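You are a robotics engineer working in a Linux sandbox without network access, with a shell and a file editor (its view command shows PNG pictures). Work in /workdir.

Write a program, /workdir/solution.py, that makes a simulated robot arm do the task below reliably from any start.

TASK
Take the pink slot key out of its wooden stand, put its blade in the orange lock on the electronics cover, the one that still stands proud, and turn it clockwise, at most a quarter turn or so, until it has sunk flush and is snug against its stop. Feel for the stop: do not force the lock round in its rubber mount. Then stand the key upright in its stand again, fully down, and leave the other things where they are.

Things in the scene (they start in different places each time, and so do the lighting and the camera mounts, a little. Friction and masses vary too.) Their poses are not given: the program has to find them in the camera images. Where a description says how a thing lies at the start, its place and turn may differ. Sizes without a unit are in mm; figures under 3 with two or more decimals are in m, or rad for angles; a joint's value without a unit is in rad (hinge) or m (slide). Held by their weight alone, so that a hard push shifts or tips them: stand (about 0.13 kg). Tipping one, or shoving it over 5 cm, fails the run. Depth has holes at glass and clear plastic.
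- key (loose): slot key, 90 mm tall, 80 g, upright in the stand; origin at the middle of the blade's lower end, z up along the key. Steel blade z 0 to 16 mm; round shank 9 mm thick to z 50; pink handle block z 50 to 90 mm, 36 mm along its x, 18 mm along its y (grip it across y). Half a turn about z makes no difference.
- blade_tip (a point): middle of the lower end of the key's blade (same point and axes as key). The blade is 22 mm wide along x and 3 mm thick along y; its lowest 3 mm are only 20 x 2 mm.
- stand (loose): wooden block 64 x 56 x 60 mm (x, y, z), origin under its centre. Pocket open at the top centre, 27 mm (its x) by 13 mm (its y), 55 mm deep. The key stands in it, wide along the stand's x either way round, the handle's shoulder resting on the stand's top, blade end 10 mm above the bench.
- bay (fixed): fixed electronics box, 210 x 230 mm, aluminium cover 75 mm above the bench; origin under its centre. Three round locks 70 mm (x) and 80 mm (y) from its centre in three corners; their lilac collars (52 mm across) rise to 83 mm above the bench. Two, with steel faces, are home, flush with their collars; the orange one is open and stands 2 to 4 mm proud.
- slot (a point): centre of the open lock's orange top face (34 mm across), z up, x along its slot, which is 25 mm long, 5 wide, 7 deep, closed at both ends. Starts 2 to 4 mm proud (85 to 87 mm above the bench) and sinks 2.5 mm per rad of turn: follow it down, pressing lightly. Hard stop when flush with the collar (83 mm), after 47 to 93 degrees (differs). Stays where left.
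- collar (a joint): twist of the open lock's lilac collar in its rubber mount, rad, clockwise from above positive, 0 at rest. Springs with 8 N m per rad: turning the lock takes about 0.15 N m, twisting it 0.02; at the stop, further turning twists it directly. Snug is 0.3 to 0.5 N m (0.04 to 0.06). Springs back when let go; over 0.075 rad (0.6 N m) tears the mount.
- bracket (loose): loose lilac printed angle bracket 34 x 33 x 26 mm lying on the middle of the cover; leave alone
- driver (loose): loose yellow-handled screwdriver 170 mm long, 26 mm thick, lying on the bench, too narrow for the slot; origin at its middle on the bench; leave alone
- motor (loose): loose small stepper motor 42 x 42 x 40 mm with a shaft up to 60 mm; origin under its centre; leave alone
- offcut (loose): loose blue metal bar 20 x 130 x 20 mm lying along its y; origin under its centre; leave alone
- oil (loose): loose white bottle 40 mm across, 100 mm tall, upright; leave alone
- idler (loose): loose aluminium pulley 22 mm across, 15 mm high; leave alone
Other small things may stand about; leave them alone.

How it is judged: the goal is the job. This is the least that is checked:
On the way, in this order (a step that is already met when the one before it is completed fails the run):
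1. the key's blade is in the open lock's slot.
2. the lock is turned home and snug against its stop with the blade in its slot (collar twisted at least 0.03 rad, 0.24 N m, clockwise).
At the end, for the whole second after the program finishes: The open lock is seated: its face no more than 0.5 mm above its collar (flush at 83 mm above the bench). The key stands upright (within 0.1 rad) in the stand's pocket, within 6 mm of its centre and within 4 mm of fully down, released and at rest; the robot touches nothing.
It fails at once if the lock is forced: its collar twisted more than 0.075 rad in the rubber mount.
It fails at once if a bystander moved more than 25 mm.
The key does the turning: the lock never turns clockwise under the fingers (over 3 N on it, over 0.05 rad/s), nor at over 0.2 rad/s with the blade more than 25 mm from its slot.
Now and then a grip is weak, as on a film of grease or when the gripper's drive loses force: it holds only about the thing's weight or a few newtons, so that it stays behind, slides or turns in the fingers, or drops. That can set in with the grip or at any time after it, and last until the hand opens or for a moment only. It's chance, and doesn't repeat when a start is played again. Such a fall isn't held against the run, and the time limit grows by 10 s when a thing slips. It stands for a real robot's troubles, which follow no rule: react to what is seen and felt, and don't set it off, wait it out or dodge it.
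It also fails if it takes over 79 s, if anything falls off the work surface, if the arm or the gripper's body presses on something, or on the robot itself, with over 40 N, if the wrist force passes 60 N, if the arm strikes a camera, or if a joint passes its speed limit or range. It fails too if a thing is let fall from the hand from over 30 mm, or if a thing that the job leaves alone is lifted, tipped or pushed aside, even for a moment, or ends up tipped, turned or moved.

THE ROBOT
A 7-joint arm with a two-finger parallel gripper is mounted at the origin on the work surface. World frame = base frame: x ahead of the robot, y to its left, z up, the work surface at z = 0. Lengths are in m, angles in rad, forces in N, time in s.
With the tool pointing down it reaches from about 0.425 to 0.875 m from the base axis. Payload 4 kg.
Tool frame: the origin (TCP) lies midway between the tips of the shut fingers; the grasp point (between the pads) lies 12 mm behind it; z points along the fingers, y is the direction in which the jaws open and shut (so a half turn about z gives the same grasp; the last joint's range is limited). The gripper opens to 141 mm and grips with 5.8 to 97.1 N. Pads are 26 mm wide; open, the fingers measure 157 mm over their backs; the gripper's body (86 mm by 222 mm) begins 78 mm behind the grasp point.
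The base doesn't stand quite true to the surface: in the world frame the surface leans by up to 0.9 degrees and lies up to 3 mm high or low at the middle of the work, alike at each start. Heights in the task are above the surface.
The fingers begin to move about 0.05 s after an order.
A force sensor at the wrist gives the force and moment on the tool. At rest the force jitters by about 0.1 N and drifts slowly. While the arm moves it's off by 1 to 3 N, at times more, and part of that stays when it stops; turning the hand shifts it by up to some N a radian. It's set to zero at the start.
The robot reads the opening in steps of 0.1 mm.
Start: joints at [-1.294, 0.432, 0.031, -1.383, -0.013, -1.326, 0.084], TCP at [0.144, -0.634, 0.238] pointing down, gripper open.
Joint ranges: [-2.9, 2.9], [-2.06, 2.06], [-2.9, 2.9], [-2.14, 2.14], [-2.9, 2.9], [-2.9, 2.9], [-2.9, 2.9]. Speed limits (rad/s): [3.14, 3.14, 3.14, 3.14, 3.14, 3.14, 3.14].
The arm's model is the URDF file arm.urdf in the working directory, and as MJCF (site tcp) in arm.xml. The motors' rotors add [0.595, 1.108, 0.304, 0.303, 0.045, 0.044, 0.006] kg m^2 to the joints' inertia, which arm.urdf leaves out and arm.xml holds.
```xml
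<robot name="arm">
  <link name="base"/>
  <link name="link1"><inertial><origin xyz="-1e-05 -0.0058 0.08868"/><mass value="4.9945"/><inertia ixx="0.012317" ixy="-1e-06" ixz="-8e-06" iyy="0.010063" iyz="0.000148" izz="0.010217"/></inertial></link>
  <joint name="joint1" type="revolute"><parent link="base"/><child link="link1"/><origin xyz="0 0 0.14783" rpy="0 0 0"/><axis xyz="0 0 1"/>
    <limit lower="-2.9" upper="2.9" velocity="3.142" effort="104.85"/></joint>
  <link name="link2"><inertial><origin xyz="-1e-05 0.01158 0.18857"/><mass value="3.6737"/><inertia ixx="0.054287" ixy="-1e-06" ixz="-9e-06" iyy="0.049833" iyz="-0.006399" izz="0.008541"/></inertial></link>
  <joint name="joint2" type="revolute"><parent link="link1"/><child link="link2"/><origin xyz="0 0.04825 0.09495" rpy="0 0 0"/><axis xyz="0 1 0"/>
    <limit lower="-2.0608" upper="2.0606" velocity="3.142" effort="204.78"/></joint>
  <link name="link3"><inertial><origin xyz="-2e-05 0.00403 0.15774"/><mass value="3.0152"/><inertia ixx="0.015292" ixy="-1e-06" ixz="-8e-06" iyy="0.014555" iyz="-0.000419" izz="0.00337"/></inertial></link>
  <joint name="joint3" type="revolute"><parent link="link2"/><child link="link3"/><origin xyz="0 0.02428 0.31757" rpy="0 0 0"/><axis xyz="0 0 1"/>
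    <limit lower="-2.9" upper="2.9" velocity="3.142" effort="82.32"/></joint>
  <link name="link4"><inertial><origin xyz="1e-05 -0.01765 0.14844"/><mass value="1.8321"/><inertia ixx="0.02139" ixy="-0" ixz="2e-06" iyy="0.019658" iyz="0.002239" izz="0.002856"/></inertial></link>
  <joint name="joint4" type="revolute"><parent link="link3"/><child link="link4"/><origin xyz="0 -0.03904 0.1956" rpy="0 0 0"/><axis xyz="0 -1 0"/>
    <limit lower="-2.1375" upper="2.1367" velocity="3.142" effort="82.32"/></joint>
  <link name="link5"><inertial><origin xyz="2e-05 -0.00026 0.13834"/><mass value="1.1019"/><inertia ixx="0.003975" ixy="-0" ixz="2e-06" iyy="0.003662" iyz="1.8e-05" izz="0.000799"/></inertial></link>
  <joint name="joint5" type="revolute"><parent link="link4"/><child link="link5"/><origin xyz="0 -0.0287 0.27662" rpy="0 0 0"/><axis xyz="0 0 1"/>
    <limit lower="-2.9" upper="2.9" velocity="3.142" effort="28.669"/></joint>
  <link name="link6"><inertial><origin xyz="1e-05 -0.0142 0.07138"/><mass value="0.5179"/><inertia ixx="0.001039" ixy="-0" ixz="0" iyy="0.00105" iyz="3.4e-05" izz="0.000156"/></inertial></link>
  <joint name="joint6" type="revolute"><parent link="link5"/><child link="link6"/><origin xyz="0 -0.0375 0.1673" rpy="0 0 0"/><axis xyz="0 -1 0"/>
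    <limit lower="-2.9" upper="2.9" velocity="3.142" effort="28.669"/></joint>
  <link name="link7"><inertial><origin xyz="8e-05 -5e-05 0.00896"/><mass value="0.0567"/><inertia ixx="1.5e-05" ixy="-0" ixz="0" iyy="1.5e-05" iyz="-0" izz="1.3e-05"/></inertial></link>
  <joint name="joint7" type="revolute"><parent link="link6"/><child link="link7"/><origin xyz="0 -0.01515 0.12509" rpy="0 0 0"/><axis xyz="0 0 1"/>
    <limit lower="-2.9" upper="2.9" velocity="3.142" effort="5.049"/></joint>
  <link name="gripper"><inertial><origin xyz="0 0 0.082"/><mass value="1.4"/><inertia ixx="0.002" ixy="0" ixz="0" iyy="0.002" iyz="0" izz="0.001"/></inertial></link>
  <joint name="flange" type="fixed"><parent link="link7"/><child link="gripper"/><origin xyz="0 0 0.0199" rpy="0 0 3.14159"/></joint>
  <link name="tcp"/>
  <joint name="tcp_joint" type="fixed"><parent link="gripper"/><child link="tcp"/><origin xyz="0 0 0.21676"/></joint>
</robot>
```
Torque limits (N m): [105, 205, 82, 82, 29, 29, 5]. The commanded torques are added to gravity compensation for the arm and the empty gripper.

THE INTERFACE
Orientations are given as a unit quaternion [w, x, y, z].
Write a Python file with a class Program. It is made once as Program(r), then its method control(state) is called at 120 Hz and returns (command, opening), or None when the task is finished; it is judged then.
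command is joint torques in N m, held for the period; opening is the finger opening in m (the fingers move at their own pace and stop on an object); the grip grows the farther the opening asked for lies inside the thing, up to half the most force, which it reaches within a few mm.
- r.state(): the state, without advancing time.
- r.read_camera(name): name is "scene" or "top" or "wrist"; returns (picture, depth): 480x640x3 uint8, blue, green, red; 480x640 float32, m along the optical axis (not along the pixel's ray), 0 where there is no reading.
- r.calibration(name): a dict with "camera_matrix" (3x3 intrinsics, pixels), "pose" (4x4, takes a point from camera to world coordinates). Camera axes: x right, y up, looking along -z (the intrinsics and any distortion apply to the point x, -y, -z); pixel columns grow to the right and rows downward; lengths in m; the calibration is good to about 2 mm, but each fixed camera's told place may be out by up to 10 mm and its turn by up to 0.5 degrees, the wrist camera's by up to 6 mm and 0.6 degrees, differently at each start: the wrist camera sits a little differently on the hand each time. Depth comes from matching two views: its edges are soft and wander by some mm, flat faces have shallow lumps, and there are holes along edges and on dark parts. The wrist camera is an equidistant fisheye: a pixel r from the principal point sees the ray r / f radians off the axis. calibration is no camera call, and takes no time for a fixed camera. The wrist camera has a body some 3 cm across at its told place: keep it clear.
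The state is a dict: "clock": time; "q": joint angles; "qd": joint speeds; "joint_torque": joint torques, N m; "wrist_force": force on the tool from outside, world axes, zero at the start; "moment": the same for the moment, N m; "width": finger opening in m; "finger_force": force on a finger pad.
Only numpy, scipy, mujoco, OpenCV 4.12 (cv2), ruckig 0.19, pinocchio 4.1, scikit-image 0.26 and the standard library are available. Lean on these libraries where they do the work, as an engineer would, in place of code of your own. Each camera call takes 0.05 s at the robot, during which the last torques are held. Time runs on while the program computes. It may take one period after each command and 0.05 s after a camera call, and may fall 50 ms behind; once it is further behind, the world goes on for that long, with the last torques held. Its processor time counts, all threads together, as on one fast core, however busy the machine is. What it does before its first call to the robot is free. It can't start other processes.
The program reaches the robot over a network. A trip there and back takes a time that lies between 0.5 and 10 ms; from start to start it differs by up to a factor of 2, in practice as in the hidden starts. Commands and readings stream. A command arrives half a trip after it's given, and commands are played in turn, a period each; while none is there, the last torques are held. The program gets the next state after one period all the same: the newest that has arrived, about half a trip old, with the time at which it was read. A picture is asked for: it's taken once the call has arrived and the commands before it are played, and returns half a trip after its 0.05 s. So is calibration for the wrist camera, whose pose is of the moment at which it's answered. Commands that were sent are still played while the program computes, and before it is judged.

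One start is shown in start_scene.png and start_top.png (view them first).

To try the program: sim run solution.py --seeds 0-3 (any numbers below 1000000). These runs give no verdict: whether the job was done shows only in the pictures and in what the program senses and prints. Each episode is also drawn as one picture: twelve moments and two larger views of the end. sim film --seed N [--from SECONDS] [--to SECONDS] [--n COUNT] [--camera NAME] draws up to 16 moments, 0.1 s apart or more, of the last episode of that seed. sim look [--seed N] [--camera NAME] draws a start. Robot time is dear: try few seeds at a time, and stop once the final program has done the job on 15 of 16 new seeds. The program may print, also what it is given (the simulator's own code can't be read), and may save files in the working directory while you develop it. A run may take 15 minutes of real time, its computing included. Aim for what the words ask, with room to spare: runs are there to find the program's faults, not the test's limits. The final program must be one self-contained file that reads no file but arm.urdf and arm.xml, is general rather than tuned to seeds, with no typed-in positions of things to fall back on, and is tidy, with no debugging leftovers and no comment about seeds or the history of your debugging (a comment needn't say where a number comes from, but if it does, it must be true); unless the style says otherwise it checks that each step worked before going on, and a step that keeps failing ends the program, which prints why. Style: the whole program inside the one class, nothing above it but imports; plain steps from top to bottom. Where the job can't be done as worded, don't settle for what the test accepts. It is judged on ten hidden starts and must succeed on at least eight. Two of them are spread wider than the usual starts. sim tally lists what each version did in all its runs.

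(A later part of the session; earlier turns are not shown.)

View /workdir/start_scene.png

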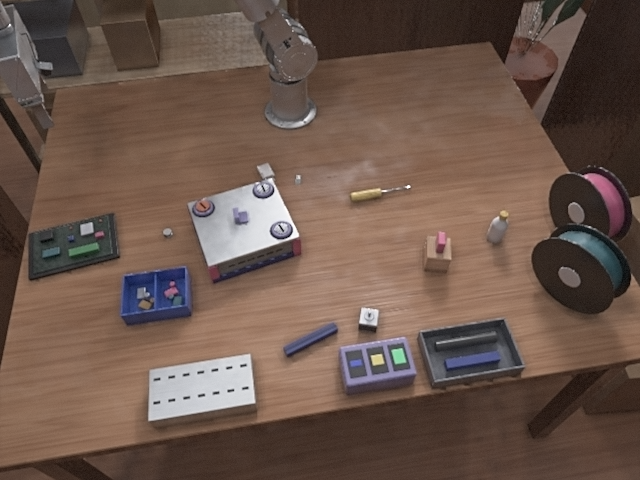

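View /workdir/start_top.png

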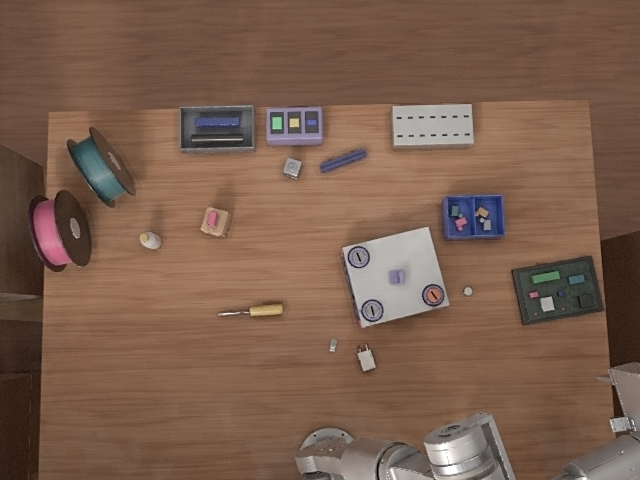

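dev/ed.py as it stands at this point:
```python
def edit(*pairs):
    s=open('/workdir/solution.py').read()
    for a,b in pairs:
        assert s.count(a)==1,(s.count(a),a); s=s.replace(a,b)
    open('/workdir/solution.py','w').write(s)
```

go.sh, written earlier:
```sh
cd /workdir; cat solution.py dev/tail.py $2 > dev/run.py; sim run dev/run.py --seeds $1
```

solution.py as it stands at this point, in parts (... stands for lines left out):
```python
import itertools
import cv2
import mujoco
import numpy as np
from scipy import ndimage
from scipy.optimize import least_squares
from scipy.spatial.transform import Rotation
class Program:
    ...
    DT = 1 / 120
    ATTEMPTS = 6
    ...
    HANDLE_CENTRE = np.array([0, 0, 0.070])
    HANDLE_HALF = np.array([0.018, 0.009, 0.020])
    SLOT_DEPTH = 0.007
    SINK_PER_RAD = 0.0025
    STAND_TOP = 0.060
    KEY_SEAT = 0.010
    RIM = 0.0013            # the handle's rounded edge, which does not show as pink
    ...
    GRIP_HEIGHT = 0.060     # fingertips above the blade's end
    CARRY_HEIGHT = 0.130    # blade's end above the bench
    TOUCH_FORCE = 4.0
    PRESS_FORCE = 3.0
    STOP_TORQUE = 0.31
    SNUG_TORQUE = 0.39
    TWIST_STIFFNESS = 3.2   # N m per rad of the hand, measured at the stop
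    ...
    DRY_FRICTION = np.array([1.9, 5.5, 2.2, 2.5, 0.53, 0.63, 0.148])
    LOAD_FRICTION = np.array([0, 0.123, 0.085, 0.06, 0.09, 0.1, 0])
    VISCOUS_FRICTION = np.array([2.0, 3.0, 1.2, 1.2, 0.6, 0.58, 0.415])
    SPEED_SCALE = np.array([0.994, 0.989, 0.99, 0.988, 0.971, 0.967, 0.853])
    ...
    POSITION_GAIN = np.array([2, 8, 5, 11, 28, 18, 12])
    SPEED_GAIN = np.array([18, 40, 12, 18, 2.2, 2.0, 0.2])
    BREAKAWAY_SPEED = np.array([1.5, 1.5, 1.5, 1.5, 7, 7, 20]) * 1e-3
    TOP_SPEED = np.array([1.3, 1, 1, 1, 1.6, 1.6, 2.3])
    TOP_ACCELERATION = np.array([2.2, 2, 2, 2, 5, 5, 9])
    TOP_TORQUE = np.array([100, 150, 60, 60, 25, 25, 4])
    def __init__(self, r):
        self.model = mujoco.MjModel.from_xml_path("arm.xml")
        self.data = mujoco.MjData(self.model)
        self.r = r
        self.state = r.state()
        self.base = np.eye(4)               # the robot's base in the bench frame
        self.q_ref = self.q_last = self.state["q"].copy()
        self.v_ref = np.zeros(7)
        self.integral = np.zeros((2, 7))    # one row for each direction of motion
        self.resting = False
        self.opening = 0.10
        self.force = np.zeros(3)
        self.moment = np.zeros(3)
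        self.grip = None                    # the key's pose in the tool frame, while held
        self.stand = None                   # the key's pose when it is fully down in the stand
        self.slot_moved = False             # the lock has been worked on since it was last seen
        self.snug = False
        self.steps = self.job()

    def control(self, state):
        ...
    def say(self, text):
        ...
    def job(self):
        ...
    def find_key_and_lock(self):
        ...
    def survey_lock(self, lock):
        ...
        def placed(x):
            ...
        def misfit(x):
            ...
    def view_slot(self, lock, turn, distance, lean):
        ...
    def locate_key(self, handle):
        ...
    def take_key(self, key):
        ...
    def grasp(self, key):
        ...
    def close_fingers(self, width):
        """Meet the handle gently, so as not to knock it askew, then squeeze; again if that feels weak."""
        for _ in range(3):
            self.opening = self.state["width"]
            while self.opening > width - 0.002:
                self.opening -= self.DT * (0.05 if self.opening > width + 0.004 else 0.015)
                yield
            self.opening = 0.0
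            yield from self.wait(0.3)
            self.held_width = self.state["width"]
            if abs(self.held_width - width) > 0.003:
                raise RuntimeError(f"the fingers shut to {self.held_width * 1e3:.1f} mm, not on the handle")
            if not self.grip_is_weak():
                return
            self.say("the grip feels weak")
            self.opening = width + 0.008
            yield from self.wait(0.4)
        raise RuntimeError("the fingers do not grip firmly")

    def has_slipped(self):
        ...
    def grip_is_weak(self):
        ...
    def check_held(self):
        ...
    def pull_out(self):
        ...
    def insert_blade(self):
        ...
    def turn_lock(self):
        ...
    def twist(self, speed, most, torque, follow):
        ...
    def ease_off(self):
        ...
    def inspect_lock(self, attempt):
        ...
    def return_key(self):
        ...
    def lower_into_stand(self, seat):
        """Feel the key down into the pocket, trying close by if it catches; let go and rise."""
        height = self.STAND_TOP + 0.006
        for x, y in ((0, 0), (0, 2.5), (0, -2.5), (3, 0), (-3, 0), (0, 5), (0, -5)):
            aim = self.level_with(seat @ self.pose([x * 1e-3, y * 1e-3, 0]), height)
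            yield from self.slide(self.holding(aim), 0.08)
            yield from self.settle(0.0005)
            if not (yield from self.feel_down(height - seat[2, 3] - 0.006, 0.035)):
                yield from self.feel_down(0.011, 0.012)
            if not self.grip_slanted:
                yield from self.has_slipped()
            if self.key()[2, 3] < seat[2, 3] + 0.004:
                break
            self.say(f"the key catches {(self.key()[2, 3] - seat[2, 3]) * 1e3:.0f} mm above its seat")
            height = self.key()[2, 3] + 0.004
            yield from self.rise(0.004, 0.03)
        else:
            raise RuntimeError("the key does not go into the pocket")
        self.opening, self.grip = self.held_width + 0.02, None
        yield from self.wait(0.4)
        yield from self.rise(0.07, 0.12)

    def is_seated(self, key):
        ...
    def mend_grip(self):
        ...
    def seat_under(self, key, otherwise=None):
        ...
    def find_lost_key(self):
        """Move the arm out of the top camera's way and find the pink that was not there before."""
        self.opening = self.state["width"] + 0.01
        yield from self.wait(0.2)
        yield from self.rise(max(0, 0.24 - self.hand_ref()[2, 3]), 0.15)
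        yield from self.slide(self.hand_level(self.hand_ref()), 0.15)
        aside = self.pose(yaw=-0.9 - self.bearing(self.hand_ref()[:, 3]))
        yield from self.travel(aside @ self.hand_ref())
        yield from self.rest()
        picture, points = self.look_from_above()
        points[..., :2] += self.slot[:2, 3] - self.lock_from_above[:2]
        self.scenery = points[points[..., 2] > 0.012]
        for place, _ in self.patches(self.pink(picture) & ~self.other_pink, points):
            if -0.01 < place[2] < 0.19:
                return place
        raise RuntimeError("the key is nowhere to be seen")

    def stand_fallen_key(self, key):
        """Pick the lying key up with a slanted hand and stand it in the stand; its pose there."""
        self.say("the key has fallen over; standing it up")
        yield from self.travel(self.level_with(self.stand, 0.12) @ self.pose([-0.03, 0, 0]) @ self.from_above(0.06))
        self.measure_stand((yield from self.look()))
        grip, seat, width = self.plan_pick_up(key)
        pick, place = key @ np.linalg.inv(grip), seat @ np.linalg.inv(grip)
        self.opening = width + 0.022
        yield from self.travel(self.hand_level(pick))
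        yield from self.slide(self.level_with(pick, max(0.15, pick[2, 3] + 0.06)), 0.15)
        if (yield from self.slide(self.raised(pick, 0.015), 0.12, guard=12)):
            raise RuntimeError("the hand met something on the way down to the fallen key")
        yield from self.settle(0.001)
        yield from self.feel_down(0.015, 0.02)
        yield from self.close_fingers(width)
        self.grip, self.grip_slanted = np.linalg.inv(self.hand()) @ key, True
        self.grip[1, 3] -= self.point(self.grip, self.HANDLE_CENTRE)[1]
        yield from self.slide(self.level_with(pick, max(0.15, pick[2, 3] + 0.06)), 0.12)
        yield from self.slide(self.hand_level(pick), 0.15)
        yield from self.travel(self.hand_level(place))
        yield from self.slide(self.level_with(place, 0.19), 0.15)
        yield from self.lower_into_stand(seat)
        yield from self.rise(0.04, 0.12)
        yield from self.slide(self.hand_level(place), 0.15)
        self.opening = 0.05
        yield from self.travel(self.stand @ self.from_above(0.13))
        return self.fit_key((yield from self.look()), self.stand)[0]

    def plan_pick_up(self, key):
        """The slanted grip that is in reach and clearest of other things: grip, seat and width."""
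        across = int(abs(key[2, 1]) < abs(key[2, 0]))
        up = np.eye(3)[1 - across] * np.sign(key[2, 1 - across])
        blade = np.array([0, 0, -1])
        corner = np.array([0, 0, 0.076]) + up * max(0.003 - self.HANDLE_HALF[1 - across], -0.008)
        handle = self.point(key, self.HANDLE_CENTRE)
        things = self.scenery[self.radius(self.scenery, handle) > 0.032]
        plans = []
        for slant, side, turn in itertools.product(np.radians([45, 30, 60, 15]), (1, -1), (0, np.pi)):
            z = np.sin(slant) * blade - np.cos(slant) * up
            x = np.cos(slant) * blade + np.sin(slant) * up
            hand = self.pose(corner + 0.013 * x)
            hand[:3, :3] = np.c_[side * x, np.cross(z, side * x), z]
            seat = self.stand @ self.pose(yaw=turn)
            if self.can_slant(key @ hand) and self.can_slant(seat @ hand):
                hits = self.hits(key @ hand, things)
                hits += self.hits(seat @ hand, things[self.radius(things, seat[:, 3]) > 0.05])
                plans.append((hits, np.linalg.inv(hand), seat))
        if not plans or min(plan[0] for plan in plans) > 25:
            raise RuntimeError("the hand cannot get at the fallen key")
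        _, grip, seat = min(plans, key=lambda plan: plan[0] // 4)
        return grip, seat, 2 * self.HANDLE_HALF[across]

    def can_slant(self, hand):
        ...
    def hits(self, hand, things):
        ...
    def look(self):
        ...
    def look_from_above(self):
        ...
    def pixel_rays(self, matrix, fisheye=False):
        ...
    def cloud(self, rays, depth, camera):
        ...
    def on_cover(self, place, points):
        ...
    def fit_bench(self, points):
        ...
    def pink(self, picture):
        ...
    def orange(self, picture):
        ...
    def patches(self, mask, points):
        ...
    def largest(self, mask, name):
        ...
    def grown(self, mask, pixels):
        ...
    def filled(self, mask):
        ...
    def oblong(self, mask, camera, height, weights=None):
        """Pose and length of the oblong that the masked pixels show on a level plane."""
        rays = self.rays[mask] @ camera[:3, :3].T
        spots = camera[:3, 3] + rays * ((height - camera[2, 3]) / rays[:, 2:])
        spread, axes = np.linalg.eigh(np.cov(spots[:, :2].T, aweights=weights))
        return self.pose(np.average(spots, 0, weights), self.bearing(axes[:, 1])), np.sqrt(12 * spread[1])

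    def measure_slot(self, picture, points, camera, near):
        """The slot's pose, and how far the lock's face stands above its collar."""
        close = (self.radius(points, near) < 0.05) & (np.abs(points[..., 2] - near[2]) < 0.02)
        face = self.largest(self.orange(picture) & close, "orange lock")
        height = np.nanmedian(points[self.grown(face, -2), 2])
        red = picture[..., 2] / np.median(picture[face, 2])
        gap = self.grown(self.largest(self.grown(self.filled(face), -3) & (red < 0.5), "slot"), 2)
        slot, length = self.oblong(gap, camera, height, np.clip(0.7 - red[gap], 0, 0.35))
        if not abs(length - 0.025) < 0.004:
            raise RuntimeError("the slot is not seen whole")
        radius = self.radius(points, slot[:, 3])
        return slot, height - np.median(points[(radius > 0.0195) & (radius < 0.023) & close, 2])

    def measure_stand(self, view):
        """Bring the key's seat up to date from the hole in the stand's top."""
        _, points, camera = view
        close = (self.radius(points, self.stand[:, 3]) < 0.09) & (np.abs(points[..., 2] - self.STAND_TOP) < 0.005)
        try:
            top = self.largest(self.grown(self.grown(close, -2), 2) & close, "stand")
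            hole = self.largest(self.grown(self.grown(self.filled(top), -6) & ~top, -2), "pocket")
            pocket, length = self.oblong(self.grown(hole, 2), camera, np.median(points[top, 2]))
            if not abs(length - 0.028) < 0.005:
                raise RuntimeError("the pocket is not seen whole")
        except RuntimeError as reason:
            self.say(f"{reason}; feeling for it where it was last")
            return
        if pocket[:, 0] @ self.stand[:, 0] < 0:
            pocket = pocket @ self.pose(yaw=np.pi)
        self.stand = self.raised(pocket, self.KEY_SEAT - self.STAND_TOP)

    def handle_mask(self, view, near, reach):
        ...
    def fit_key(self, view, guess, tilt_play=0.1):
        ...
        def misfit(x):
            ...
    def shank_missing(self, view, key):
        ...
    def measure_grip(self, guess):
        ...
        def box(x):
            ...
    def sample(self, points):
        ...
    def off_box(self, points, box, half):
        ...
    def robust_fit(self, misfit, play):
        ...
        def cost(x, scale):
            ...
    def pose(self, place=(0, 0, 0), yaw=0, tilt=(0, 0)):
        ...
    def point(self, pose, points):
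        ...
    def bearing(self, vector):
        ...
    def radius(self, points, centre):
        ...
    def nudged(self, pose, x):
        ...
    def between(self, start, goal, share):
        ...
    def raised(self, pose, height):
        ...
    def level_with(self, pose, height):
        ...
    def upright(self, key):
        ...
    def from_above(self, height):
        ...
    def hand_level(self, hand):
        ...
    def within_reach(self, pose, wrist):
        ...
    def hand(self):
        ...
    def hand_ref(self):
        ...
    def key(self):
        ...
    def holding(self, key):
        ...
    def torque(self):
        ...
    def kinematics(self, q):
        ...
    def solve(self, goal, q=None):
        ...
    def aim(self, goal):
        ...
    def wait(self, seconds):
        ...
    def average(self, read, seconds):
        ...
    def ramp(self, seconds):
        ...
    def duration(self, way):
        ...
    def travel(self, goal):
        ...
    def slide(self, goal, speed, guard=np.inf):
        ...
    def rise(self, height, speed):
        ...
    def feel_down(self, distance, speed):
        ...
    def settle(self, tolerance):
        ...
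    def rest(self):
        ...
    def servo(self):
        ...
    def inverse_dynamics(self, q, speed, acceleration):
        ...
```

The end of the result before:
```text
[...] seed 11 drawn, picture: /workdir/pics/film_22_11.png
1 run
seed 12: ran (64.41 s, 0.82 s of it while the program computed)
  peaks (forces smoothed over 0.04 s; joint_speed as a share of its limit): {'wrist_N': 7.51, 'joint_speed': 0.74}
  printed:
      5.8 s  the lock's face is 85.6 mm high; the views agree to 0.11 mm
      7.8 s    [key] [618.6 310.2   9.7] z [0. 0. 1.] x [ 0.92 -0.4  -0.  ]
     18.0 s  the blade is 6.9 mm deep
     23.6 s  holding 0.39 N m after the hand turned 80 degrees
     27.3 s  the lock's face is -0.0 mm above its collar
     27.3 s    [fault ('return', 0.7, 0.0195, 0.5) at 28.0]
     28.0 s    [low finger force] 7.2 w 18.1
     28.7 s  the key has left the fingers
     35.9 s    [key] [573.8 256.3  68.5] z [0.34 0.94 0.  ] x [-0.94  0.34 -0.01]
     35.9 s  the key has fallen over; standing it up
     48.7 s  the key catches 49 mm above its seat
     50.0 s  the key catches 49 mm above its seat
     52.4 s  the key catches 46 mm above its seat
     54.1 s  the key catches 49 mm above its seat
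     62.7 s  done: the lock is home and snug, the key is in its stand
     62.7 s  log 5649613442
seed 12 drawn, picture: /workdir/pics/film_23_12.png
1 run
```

```bash
cd /workdir; sim film --seed 11 --from 24.4 --to 27.4 --n 16; sim film --seed 12 --from 27.9 --to 58 --n 16; python - <<'E'
import pickle,cv2,numpy as np
D=pickle.load(open('data/r_5595938147.pkl','rb')); a=[p['im'] for p in D['P'] if p['t']>26][:3]
D=pickle.load(open('data/r_5649613442.pkl','rb')); b=[p['im'] for p in D['P'] if p['t']>29][:3]
cv2.imwrite('pics/a.png',np.vstack([np.hstack(a),np.hstack(b)]))
E
```

View /workdir/pics/a.png

View /workdir/pics/film_23_12.png

```text
picture: /workdir/pics/part_2_11.png
picture: /workdir/pics/part_3_12.png
```

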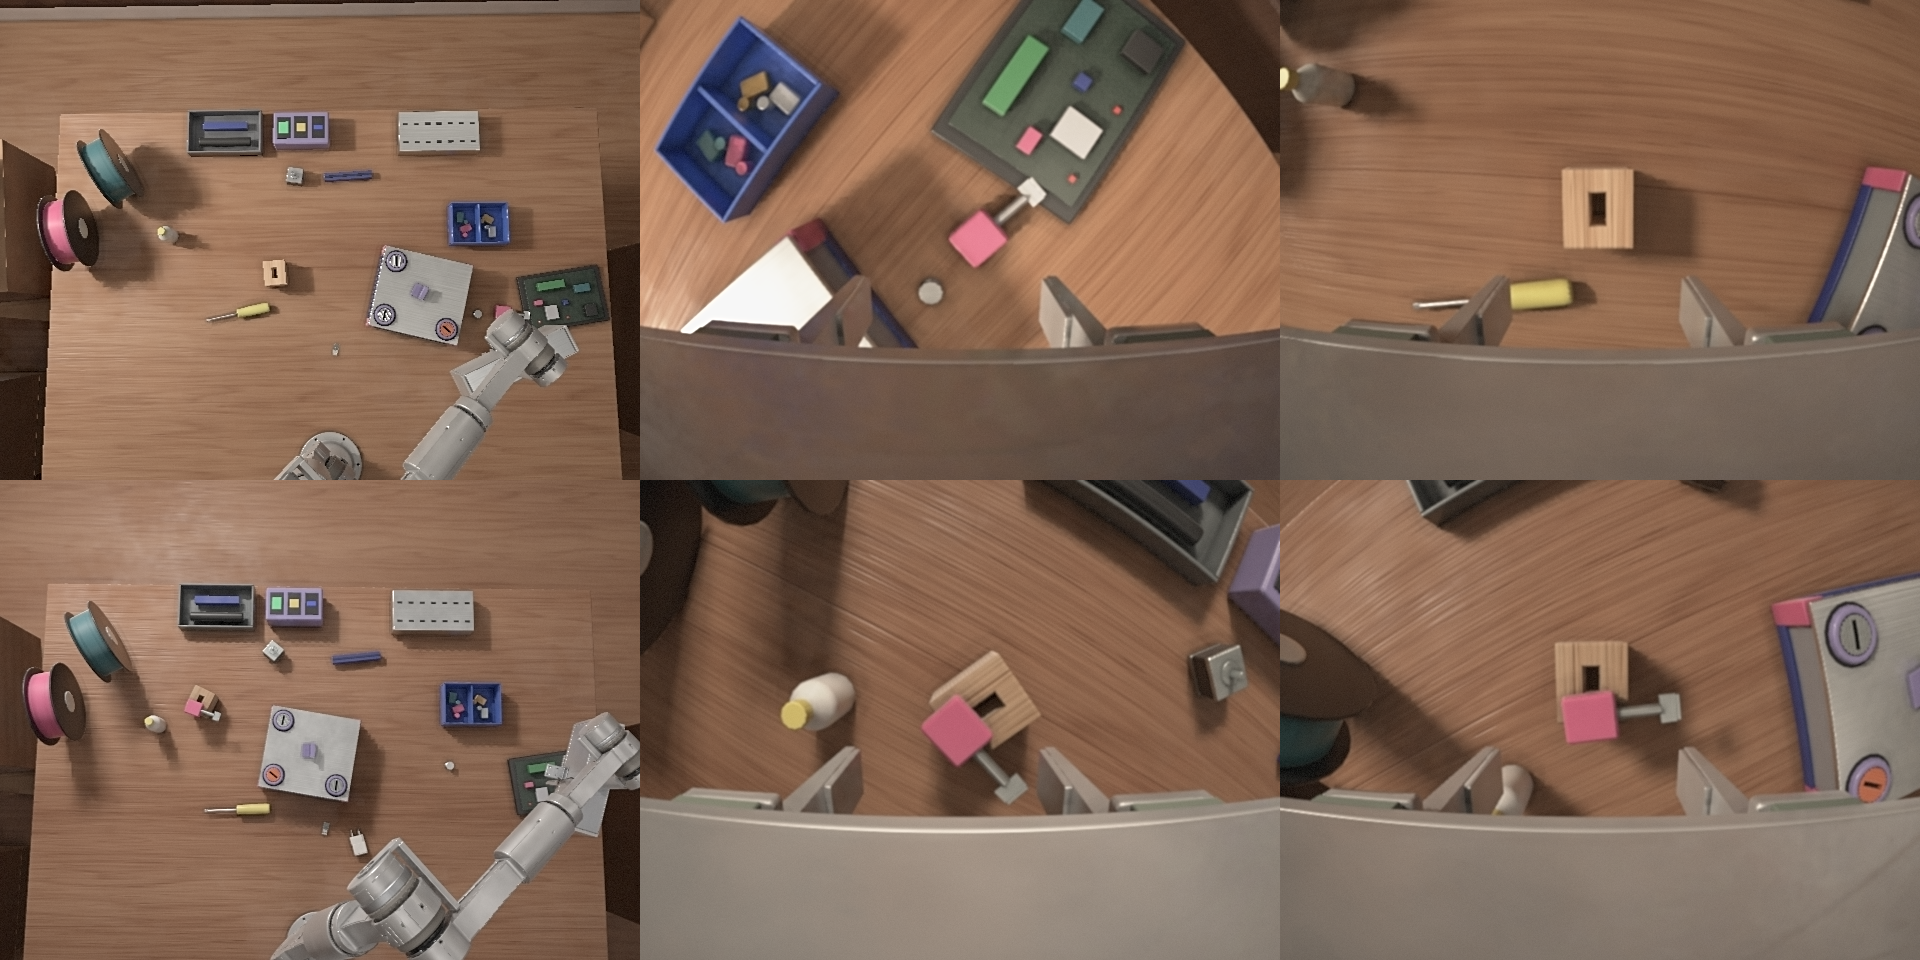

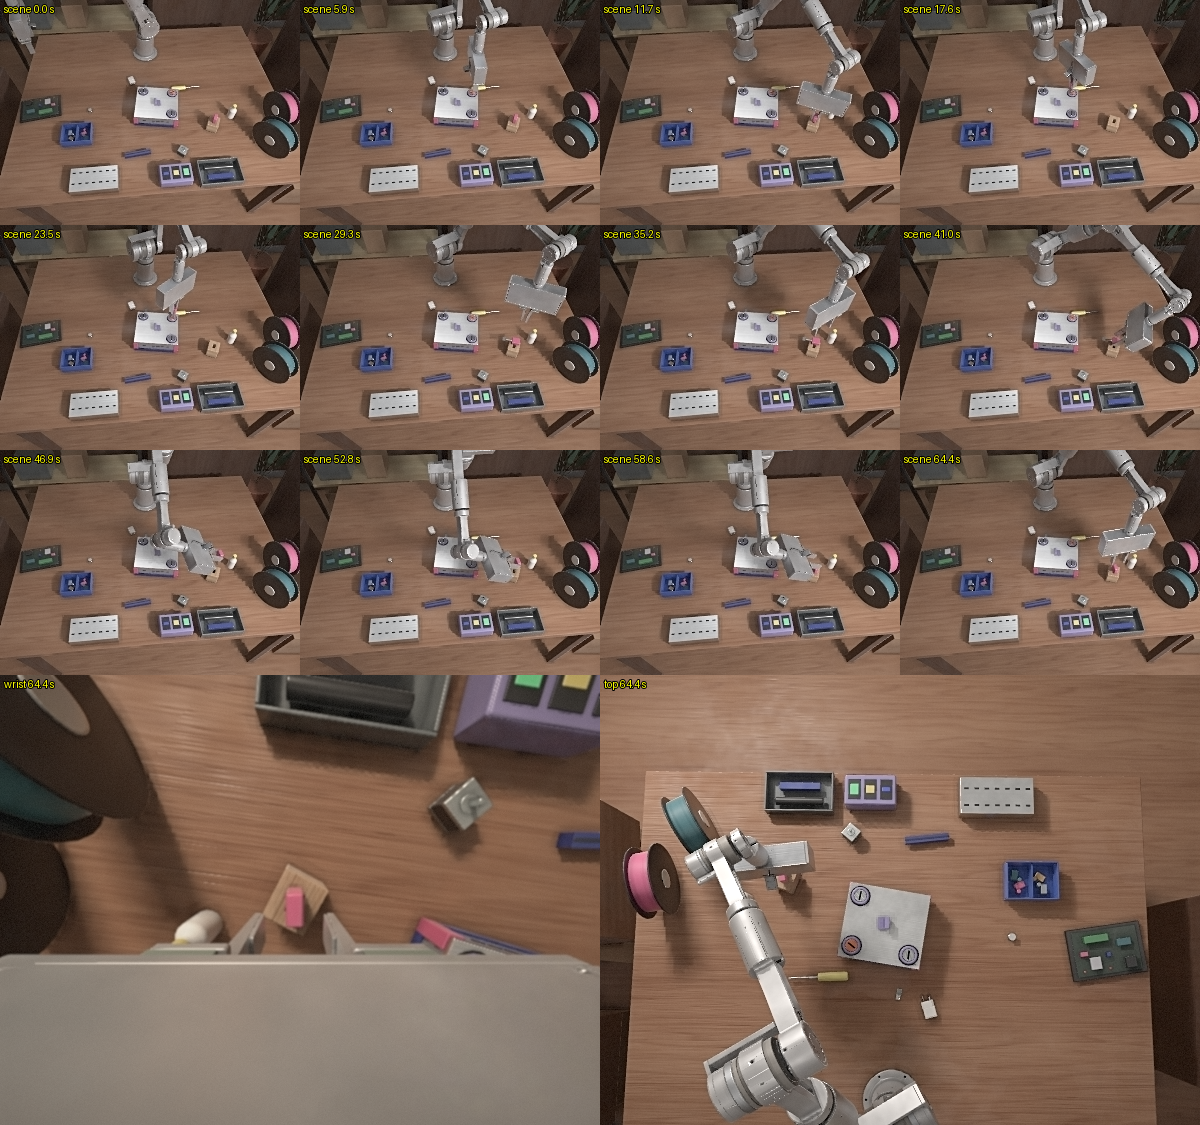

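```bash
cd /workdir; cat > dev/ed5.py <<'E'
from ed import edit
edit(('''        aside = self.pose(yaw=-0.9 - self.bearing(self.hand_ref()[:, 3]))
        yield from self.travel(aside @ self.hand_ref())
''','''        yield from self.travel(self.kinematics(self.q_start)[0])
'''),
('''        yield from self.slide(self.hand_level(self.hand_ref()), 0.15)
''','''        if self.hand_ref()[2, 2] > -0.99:
            yield from self.slide(self.hand_level(self.hand_ref()), 0.15)
'''),
("self.q_ref = self.q_last = self.state","self.q_start = self.q_ref = self.q_last = self.state"),
('''        yield from self.travel(self.level_with(self.stand, 0.12) @ self.pose([-0.03, 0, 0]) @ self.from_above(0.06))
        self.measure_stand((yield from self.look()))
        grip, seat, width = self.plan_pick_up(key)
        pick, place = key @ np.linalg.inv(grip), seat @ np.linalg.inv(grip)
''','''        hand, turn, width = self.plan_pick_up(key)
        pick = key @ hand
'''),
('''        yield from self.travel(self.hand_level(place))
        yield from self.slide(self.level_with(place, 0.19), 0.15)
''','''        beside = self.hand_level(self.stand @ turn @ hand) @ self.pose([-0.04, 0.06, 0.04])
        yield from self.travel(beside)
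        self.measure_stand((yield from self.look()))
        seat = self.stand @ turn
        place = seat @ hand
        yield from self.travel(self.hand_level(place))
        yield from self.slide(self.level_with(place, 0.19), 0.15)
'''),
('''        """The slanted grip that is in reach and clearest of other things: grip, seat and width."""''',
'''        """The slanted grip that is in reach and clearest of other things.

        Returns the tool's pose in the key's frame, the key's turn in the stand, and the grip's width.
        """'''),
("plans.append((hits, np.linalg.inv(hand), seat))","plans.append((hits, hand, self.pose(yaw=turn)))"),
('''        _, grip, seat = min(plans, key=lambda plan: plan[0] // 4)
        return grip, seat, 2''','''        _, hand, turn = min(plans, key=lambda plan: plan[0] // 4)
        return hand, turn, 2'''),
('''"""Pose and length of the oblong''','''"""Pose and (width, length) of the oblong'''),
("np.sqrt(12 * spread[1])","np.sqrt(12 * spread)"),
("slot, length = self.oblong","slot, (_, length) = self.oblong"),
("pocket, length = self.oblong","pocket, size = self.oblong"),
("if not abs(length - 0.028) < 0.005:","if not np.allclose(size, [0.0145, 0.028], atol=0.004):"),
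('''        yield from self.rise(0.04, 0.12)
''',''),
("        yield from self.wait(0.4)\n        yield from self.rise(0.07, 0.12)","        yield from self.wait(0.4)\n        yield from self.rise(0.1 if self.grip_slanted else 0.07, 0.12)"),
)
E
python dev/ed5.py
cat >> dev/tail.py <<'E'
    def measure_stand(s,v):
        a=s.stand.copy(); super().measure_stand(v); d=np.linalg.inv(a)@s.stand; s.say('  [stand] %s %.1f deg'%((d[:3,3]*1e3).round(1),np.degrees(d[1,0])))
E
mv data/r_* data/old
i=10; for m in "('pull',.85,.0195,.5)" "('return',.7,.0195,.5)"; do i=$((i+1)); (cat solution.py dev/tail.py dev/faults.py; echo "MODE=$m") > dev/f$i.py; sim run dev/f$i.py --seeds $i | grep -v '\[grip\]'; done; bash dev/go.sh 20-25 | grep -v '\[grip\]'
```

```text
seed 11: stopped at 31.37 s: joint 5 passed its speed limit (31.37 s, 0.46 s of it while the program computed)
  peaks (forces smoothed over 0.04 s; joint_speed as a share of its limit): {'wrist_N': 16.65, 'joint_speed': 1.2}
  printed:
      4.6 s  the lock's face is 86.0 mm high; the views agree to 0.10 mm
      6.9 s    [key] [489.  139.4  10.2] z [ 0. -0.  1.] x [ 1.    0.06 -0.  ]
     10.1 s  the grip feels weak
     18.1 s  the blade is 6.9 mm deep
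     23.9 s  holding 0.38 N m after the hand turned 85 degrees
     24.5 s    [fault ('pull', 0.85, 0.0195, 0.5) at 25.4]
     25.4 s    [low finger force] 7.2 w 18.1
     26.0 s  the key has left the fingers
     31.1 s    [key] [ 336.  -424.4    9.2] z [ 0.78  0.63 -0.  ] x [-0.63  0.78  0.02]
     31.1 s  the key has fallen over; standing it up
     31.1 s  the hand cannot get at the fallen key
seed 11 drawn, picture: /workdir/pics/film_24_11.png
1 run
seed 12: ran (60.17 s, 0.72 s of it while the program computed)
  peaks (forces smoothed over 0.04 s; joint_speed as a share of its limit): {'wrist_N': 7.51, 'joint_speed': 0.74}
  printed:
      5.8 s  the lock's face is 85.6 mm high; the views agree to 0.11 mm
      7.8 s    [key] [618.6 310.2   9.7] z [0. 0. 1.] x [ 0.92 -0.4  -0.  ]
     18.0 s  the blade is 6.9 mm deep
     23.6 s  holding 0.39 N m after the hand turned 80 degrees
     27.3 s  the lock's face is -0.0 mm above its collar
     27.3 s    [fault ('return', 0.7, 0.0195, 0.5) at 28.0]
     28.0 s    [low finger force] 7.2 w 18.1
     28.7 s  the key has left the fingers
     36.8 s    [key] [573.8 256.3  68.5] z [0.34 0.94 0.  ] x [-0.94  0.34 -0.  ]
     36.8 s  the key has fallen over; standing it up
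     46.3 s    [stand] [-0.7 -0.4 -0. ] 5.0 deg
     58.6 s  done: the lock is home and snug, the key is in its stand
     58.6 s  log 5791895283
seed 12 drawn, picture: /workdir/pics/film_25_12.png
1 run
seed 20: ran (37.22 s, 0.18 s of it while the program computed)
  peaks (forces smoothed over 0.04 s; joint_speed as a share of its limit): {'wrist_N': 6.49, 'joint_speed': 0.74}
  printed:
      5.2 s  the lock's face is 86.1 mm high; the views agree to 0.24 mm
     17.9 s  the blade is 7.0 mm deep
     23.9 s  holding 0.39 N m after the hand turned 92 degrees
     28.0 s  the lock's face is 0.0 mm above its collar
     30.1 s    [stand] [ 2.  -0.2  0.1] -1.0 deg
     35.7 s  the key stands 2.4 mm from the pocket's centre, 0.1 mm up
     35.7 s  done: the lock is home and snug, the key is in its stand
     35.7 s  log 5887003457
seed 21: ran (37.77 s, 0.26 s of it while the program computed)
  peaks (forces smoothed over 0.04 s; joint_speed as a share of its limit): {'wrist_N': 5.11, 'joint_speed': 0.74}
  printed:
      4.6 s  the lock's face is 87.2 mm high; the views agree to 0.18 mm
     17.5 s  the blade is 6.4 mm deep
     24.0 s  holding 0.39 N m after the hand turned 105 degrees
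     27.8 s  the lock's face is -0.0 mm above its collar
     30.7 s    [stand] [ 0.9 -0.  -0.7] -0.8 deg
     36.2 s  the key stands 1.3 mm from the pocket's centre, 0.6 mm up
     36.2 s  done: the lock is home and snug, the key is in its stand
     36.2 s  log 5887023554
seed 22: ran (35.02 s, 0.17 s of it while the program computed)
  peaks (forces smoothed over 0.04 s; joint_speed as a share of its limit): {'wrist_N': 5.4, 'joint_speed': 0.74}
  printed:
      5.3 s  the lock's face is 85.4 mm high; the views agree to 0.09 mm
     17.2 s  the blade is 7.0 mm deep
     22.6 s  holding 0.38 N m after the hand turned 74 degrees
     26.1 s  the lock's face is 0.2 mm above its collar
     28.1 s    [stand] [ 0.8 -0.  -0.1] 1.7 deg
     33.5 s  the key stands 1.5 mm from the pocket's centre, 0.1 mm up
     33.5 s  done: the lock is home and snug, the key is in its stand
     33.5 s  log 5887180256
seed 23: ran (36.39 s, 0.21 s of it while the program computed)
  peaks (forces smoothed over 0.04 s; joint_speed as a share of its limit): {'wrist_N': 12.23, 'joint_speed': 0.74}
  printed:
      4.9 s  the lock's face is 86.1 mm high; the views agree to 0.08 mm
     17.4 s  the blade is 6.7 mm deep
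     23.1 s  holding 0.39 N m after the hand turned 85 degrees
     26.8 s  the lock's face is 0.1 mm above its collar
     29.3 s    [stand] [-1.1  0.  -0.4] 2.6 deg
     34.9 s  the key stands 0.1 mm from the pocket's centre, 0.4 mm up
     34.9 s  done: the lock is home and snug, the key is in its stand
     34.9 s  log 5887030364
seed 24: ran (36.97 s, 0.15 s of it while the program computed)
  peaks (forces smoothed over 0.04 s; joint_speed as a share of its limit): {'wrist_N': 6.15, 'joint_speed': 0.74}
  printed:
      5.7 s  the lock's face is 86.0 mm high; the views agree to 0.13 mm
     18.2 s  the blade is 7.3 mm deep
     24.2 s  holding 0.39 N m after the hand turned 91 degrees
     27.7 s  the lock's face is 0.2 mm above its collar
     29.9 s    [stand] [0.3 0.3 0.1] -1.6 deg
     35.5 s  the key stands 0.7 mm from the pocket's centre, -0.2 mm up
     35.5 s  done: the lock is home and snug, the key is in its stand
     35.5 s  log 5994600793
seed 25: ran (36.83 s, 0.23 s of it while the program computed)
  peaks (forces smoothed over 0.04 s; joint_speed as a share of its limit): {'wrist_N': 6.18, 'joint_speed': 0.76}
  printed:
      5.1 s  the lock's face is 86.6 mm high; the views agree to 0.19 mm
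     17.2 s  the blade is 6.8 mm deep
     23.5 s  holding 0.38 N m after the hand turned 100 degrees
     27.3 s  the lock's face is 0.1 mm above its collar
     29.4 s    [stand] [ 1.7  0.1 -0.2] -0.8 deg
     35.3 s  the key stands 0.3 mm from the pocket's centre, 0.2 mm up
     35.3 s  done: the lock is home and snug, the key is in its stand
     35.3 s  log 5997716338
seed 20 drawn, picture: /workdir/pics/film_31_20.png
seed 21 drawn, picture: /workdir/pics/film_31_21.png
seed 22 drawn, picture: /workdir/pics/film_31_22.png
seed 23 drawn, picture: /workdir/pics/film_31_23.png
seed 24 drawn, picture: /workdir/pics/film_31_24.png
seed 25 drawn, picture: /workdir/pics/film_31_25.png
6 run
```

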